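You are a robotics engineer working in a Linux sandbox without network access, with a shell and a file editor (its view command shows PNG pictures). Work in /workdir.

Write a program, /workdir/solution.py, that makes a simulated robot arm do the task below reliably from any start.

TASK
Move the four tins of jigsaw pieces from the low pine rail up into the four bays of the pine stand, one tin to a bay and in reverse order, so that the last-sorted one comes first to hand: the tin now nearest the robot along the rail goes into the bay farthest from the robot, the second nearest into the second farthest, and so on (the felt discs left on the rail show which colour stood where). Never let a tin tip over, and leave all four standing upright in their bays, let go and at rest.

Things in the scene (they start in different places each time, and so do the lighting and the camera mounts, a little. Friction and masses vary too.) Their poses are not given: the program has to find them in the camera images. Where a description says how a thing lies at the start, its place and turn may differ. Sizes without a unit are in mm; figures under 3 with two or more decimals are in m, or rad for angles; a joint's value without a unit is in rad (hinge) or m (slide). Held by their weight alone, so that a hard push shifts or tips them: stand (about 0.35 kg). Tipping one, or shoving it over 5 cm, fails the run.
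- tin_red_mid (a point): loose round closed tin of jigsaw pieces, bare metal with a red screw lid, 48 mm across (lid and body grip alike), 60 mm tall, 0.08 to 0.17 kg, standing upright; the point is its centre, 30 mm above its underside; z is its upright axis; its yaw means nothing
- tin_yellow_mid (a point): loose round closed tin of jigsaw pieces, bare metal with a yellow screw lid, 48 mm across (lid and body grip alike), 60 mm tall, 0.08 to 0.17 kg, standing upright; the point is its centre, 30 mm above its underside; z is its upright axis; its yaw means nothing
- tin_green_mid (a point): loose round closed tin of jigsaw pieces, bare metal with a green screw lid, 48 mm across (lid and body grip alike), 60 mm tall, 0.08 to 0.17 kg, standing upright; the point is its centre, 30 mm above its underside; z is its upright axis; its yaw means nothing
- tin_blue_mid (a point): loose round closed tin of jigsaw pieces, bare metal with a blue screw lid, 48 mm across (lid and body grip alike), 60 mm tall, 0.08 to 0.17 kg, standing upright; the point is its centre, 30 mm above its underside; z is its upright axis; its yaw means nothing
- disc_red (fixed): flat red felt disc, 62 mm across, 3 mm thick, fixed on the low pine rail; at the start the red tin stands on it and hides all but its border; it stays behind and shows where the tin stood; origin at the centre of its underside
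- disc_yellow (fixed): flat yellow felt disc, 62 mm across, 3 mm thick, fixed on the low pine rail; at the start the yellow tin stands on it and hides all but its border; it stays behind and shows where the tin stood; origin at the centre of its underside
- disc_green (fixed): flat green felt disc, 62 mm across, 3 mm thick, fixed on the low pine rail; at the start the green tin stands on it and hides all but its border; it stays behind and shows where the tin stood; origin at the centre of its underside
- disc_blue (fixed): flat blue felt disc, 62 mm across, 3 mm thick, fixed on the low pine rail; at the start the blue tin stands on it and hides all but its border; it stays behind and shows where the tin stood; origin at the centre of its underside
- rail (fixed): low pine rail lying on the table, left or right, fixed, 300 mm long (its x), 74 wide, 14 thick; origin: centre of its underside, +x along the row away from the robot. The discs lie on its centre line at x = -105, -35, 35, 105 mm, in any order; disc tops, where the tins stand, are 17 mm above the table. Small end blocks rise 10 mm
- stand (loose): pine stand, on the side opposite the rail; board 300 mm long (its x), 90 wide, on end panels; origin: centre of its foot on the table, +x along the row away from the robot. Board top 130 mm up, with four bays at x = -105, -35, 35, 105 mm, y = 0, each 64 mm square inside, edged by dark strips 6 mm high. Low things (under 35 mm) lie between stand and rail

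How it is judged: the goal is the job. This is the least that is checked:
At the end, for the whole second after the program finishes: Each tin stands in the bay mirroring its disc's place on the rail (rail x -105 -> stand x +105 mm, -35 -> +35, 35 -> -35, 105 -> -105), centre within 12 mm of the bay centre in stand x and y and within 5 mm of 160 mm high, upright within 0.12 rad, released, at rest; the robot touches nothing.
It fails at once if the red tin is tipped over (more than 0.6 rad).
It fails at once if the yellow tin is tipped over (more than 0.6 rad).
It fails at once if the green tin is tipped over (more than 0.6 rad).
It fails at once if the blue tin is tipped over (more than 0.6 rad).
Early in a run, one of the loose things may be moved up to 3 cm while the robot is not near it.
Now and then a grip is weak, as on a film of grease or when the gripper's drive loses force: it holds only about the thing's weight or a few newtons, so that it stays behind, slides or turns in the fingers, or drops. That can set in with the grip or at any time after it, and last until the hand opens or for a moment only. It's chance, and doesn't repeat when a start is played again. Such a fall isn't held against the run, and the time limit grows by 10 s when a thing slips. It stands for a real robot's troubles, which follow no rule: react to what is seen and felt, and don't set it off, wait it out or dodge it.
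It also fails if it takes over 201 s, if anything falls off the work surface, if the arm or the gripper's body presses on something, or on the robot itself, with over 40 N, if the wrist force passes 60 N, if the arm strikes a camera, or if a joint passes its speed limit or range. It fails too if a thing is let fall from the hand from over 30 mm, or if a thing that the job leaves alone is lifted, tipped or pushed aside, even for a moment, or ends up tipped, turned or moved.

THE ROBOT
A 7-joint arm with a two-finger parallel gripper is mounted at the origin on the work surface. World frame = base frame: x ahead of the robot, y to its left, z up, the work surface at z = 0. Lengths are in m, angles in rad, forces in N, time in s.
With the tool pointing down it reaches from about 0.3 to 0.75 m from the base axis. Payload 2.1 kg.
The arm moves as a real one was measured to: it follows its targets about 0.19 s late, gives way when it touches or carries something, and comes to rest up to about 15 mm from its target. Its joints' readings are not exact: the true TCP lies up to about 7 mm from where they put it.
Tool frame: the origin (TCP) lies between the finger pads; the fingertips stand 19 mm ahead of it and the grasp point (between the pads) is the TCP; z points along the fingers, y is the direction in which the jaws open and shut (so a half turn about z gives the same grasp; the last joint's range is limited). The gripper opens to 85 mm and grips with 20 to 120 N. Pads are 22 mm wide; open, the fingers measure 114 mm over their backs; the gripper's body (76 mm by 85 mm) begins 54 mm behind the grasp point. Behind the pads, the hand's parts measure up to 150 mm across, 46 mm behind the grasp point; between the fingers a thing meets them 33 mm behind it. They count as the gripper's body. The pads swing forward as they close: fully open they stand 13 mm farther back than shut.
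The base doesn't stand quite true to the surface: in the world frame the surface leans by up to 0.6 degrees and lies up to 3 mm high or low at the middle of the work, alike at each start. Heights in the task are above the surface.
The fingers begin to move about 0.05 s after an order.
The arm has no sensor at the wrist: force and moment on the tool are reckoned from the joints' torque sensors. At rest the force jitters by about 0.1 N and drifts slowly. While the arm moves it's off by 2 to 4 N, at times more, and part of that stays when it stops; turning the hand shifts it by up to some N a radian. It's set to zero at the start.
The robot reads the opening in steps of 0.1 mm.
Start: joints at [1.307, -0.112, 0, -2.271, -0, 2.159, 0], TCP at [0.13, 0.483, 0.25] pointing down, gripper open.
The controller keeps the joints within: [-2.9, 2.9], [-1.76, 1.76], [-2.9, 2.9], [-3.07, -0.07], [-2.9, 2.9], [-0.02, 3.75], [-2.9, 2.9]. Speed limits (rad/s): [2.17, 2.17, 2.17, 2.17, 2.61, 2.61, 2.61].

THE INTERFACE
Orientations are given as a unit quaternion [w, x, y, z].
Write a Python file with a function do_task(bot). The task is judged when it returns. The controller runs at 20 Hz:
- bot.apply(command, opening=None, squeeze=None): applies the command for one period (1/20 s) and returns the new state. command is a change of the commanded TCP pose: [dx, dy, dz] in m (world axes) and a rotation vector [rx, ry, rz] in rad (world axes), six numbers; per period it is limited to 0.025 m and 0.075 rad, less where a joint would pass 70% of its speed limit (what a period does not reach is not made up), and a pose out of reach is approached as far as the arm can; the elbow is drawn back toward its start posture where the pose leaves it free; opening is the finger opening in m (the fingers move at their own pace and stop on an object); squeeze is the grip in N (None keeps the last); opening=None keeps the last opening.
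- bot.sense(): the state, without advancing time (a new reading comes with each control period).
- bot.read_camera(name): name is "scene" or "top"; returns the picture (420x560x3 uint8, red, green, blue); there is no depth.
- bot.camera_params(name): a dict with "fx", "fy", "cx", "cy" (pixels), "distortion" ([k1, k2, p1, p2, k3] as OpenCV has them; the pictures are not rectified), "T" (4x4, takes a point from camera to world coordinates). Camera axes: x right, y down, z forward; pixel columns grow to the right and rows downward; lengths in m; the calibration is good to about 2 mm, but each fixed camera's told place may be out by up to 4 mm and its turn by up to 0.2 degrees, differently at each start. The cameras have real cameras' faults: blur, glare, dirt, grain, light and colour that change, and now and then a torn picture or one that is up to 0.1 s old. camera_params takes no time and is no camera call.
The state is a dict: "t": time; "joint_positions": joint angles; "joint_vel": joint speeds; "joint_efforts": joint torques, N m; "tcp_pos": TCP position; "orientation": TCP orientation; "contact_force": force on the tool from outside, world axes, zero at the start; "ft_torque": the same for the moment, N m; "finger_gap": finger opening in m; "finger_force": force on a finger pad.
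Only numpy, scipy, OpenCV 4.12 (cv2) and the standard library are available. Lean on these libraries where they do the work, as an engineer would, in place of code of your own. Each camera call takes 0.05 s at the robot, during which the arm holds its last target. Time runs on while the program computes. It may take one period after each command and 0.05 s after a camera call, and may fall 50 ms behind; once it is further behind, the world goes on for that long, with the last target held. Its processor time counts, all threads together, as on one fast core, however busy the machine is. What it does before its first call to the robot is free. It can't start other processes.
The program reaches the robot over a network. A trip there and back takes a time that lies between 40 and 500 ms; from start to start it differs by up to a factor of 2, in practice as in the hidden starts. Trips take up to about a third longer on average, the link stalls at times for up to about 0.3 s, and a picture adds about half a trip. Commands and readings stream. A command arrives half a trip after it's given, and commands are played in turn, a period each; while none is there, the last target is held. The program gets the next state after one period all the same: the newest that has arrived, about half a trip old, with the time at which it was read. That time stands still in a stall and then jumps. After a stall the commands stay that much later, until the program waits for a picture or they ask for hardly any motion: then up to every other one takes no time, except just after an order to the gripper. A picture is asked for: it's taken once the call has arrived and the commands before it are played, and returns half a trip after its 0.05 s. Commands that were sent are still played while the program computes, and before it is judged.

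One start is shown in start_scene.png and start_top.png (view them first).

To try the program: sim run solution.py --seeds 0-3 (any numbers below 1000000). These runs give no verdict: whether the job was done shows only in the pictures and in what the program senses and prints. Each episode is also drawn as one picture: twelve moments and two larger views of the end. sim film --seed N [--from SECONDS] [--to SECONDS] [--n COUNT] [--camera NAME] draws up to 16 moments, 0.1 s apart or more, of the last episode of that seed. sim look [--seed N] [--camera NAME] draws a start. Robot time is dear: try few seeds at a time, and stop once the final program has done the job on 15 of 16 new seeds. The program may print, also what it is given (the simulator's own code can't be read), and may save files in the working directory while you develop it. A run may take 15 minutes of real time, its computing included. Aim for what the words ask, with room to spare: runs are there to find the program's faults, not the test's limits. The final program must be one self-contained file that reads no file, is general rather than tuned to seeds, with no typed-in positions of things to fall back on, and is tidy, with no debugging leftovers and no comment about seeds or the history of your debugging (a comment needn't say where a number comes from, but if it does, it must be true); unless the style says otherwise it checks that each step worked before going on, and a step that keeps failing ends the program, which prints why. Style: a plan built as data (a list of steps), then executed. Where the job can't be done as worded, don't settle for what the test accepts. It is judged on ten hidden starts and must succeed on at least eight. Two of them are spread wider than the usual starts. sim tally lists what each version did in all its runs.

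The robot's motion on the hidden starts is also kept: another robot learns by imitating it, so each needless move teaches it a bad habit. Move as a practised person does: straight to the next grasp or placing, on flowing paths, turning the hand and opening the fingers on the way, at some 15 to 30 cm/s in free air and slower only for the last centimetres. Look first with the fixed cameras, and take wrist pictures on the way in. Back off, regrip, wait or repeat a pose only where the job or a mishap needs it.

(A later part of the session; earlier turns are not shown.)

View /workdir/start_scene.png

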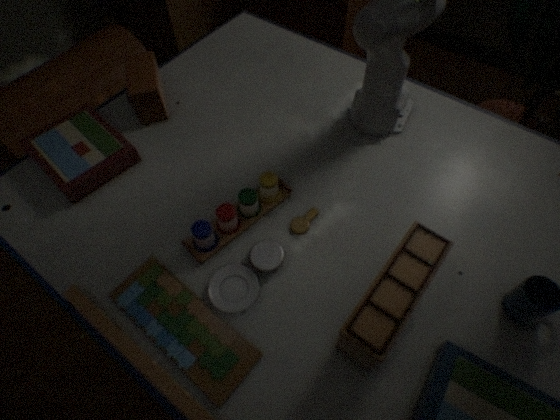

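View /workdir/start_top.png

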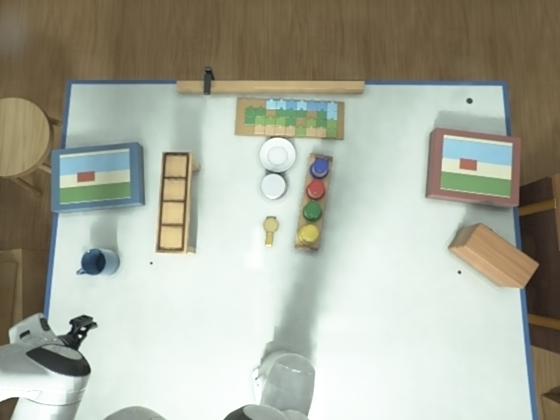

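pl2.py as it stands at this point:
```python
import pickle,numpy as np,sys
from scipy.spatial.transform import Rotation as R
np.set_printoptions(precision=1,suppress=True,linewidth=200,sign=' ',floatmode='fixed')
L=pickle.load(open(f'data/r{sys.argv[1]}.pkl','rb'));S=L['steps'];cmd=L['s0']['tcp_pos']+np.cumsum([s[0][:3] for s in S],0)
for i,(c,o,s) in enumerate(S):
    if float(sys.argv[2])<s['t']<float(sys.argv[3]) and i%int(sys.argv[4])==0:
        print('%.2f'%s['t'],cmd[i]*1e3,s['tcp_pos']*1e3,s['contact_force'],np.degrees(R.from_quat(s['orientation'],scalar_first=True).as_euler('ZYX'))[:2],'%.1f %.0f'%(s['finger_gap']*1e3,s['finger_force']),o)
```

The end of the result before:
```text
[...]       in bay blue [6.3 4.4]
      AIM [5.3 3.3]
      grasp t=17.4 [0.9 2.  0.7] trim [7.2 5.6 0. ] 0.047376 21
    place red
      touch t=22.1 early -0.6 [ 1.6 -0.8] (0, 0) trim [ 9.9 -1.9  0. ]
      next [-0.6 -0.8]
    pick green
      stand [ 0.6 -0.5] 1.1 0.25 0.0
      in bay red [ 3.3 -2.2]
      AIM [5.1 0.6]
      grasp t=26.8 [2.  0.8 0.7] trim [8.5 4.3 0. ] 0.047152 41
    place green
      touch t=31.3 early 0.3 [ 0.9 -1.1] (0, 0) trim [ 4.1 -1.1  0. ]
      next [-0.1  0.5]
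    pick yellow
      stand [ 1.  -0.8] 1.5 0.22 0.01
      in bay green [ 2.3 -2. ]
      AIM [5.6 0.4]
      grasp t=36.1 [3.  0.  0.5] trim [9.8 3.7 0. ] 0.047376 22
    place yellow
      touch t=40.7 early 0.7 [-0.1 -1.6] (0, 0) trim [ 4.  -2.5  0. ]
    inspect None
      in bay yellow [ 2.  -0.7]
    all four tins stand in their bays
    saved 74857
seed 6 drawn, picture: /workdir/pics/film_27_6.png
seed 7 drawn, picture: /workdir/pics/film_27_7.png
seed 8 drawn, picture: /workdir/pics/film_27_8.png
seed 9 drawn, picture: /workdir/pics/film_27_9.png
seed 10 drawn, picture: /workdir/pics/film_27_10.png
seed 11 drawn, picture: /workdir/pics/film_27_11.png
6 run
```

```bash
cd /workdir; sim film --seed 8 --from 26.5 --to 34 --n 12; python3 pl2.py 13758 26.6 29.5 2; python3 pl2.py 76792 7.5 13.3 3
```

View /workdir/pics/film_27_7.png

```text
picture: /workdir/pics/part_0_8.png
27.04 [ 501.1  352.3   61.0] [ 495.5  347.0   61.7] [-4.3  6.0  3.9] [ 11.9   0.8] 48.6 2 None
27.13 [ 500.7  352.3   62.3] [ 496.4  347.5   62.5] [-3.5  7.1 -0.9] [ 11.9   0.7] 47.2 42 None
27.20 [ 499.0  351.9   67.7] [ 496.2  347.4   62.0] [-3.1  8.2  3.2] [ 11.9   0.7] 47.2 43 None
27.35 [ 496.1  351.3   76.6] [ 496.3  347.4   62.0] [-2.3  8.5  0.6] [ 11.9   0.7] 47.2 42 None
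27.46 [ 492.3  350.5   88.6] [ 496.3  347.4   62.0] [-2.5  7.9  0.3] [ 12.0   0.7] 47.2 42 None
27.55 [ 487.1  349.3  104.6] [ 496.4  347.5   62.0] [-2.3  7.9  1.3] [ 12.0   0.7] 47.2 42 None
27.65 [ 480.2  347.4  126.2] [ 496.4  347.8   62.1] [-2.0  7.4 -0.6] [ 11.9   0.7] 47.2 42 None
27.74 [ 472.2  342.6  152.0] [ 496.4  348.5   62.8] [-2.9  6.7 -1.8] [ 11.9   0.6] 47.2 42 None
27.83 [ 464.7  334.1  177.3] [ 497.1  350.5   66.8] [-1.9  6.9 -2.6] [ 11.8   0.3] 47.7 10 None
27.96 [ 458.2  321.5  201.1] [ 497.6  353.5   80.1] [-3.9  7.9 -2.8] [11.7 -0.2] 47.7 6 None
28.06 [ 453.0  304.1  222.1] [ 495.0  354.1   97.9] [-1.5  9.3 -2.5] [11.6 -0.3] 46.7 6 None
28.16 [ 449.5  285.9  238.0] [ 490.2  352.9  122.0] [-1.6  8.3 -3.3] [11.5 -0.4] 31.1 0 None
28.26 [ 448.0  278.1  244.8] [ 483.8  348.4  150.0] [-2.8 11.0 -2.8] [11.2 -0.5] 15.1 0 None
28.36 [ 448.0  278.1  244.8] [ 477.1  339.1  178.4] [-1.4  9.5 -1.3] [10.7 -0.6] 0.6 0 None
28.45 [ 448.0  278.1  244.8] [ 471.2  326.0  202.3] [-1.3  8.9 -1.1] [10.1 -0.6] 0.0 0 None
7.53 [ 436.6 -258.8   61.0] [ 427.2 -253.0   71.1] [-1.8 -5.0  1.6] [-12.3   1.0] 85.0 0 0.0
8.14 [ 436.6 -258.8   61.0] [ 431.2 -254.6   62.1] [-2.2 -4.5  3.3] [-12.3   0.9] 47.2 41 None
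8.32 [ 434.5 -258.3   67.8] [ 431.9 -255.0   62.2] [-3.1 -5.5  3.9] [-12.3   0.9] 47.2 42 None
8.45 [ 429.8 -257.3   82.3] [ 432.0 -255.0   62.2] [-1.7 -5.8  2.1] [-12.3   0.9] 47.2 42 None
8.58 [ 422.4 -255.8  105.1] [ 432.2 -255.1   62.2] [-1.9 -6.0  3.3] [-12.3   0.8] 47.2 42 None
8.78 [ 412.0 -251.9  140.1] [ 432.7 -255.6   63.1] [-1.5 -5.3 -0.9] [-12.4   0.7] 47.2 42 None
8.92 [ 404.0 -241.0  179.6] [ 434.2 -258.1   70.6] [-1.0 -2.6 -3.4] [-12.1   0.2] 47.2 42 None
9.05 [ 402.9 -220.9  215.7] [ 432.2 -259.3   86.1] [-0.4 -4.6 -5.8] [-11.8   0.1] 47.2 42 None
9.22 [ 410.6 -192.1  242.3] [ 425.4 -257.7  119.3] [ 0.3 -4.6 -2.8] [-11.5   0.2] 47.8 8 None
9.36 [ 426.4 -156.4  258.3] [ 419.3 -250.8  152.4] [-1.9 -7.0 -3.0] [-11.0   0.2] 46.9 46 None
9.52 [ 446.5 -119.5  264.4] [ 415.8 -232.2  196.0] [-3.5 -7.3 -2.4] [-9.8 -0.0] 46.9 46 None
9.62 [468.3 -82.9 265.0] [ 416.5 -215.0  220.4] [-0.9 -6.1 -0.7] [-8.9 -0.3] 46.9 46 None
9.82 [490.3 -46.4 265.0] [ 425.6 -170.6  251.0] [-0.3 -5.5 -0.1] [-6.4 -0.7] 46.9 46 None
9.94 [512.3  -9.9 265.0] [ 437.4 -139.1  258.5] [-1.7 -4.5 -0.2] [-4.4 -0.7] 46.9 46 None
10.12 [ 534.3   26.5  265.0] [457.6 -95.2 262.4] [-0.7 -4.4 -1.3] [-1.6 -1.0] 46.9 46 None
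10.28 [ 556.2   62.9  265.0] [478.5 -57.3 262.9] [-0.3 -5.8 -1.0] [ 0.9 -1.1] 46.9 46 None
10.41 [ 578.1   99.1  265.0] [497.3 -25.7 262.4] [-1.9 -3.9 -0.2] [ 2.9 -1.1] 46.9 46 None
10.57 [ 600.4  134.7  262.6] [ 520.0   13.0  262.1] [-2.7 -4.7 -1.4] [ 5.1 -1.1] 46.9 46 None
10.72 [ 621.5  164.3  251.6] [ 541.1   50.8  262.2] [-2.4 -5.7 -1.5] [ 7.0 -1.1] 46.9 46 None
10.88 [ 635.0  177.9  233.2] [ 563.0   89.9  262.7] [-0.2 -4.1  1.0] [ 8.7 -1.1] 46.9 46 None
11.02 [ 641.3  180.0  216.1] [ 582.9  123.3  262.0] [-1.1 -2.9 -0.7] [ 9.9 -1.1] 46.9 46 None
11.17 [ 644.6  180.6  205.7] [ 603.9  155.3  255.4] [-0.6 -4.6  0.0] [10.6 -1.1] 46.9 46 None
11.30 [ 646.6  181.0  199.5] [ 618.5  174.8  240.7] [ 0.1 -1.6  1.5] [10.9 -0.8] 46.9 46 None
11.37 [ 648.3  181.3  194.5] [ 623.2  179.8  231.1] [-0.5 -3.4  0.7] [11.0 -0.3] 46.9 46 None
11.62 [ 649.9  181.6  189.6] [ 633.2  179.8  202.3] [ 1.5 -3.5  0.9] [ 10.7   1.2] 46.9 46 None
11.78 [ 652.8  181.4  184.6] [ 636.5  178.9  196.1] [ 0.6 -2.5  0.5] [ 10.5   1.3] 46.9 46 None
11.89 [ 654.4  181.6  179.7] [ 637.3  179.5  196.1] [-1.9 -3.1 -1.4] [ 10.5   1.3] 46.9 46 None
12.07 [ 655.4  181.6  174.7] [ 638.3  179.6  195.0] [-1.5 -5.0  0.9] [ 10.6   1.1] 46.9 46 None
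12.22 [ 654.5  181.2  170.4] [ 639.7  179.4  190.4] [ 0.7 -3.2  0.2] [ 10.5   1.1] 46.9 46 None
12.35 [ 654.2  181.2  168.8] [ 641.5  179.1  185.6] [-2.3 -2.9  1.0] [ 10.5   1.1] 46.9 46 None
12.52 [ 654.2  181.2  168.8] [ 644.4  178.9  180.6] [-0.8 -2.9  2.1] [ 10.4   1.1] 46.9 46 None
```

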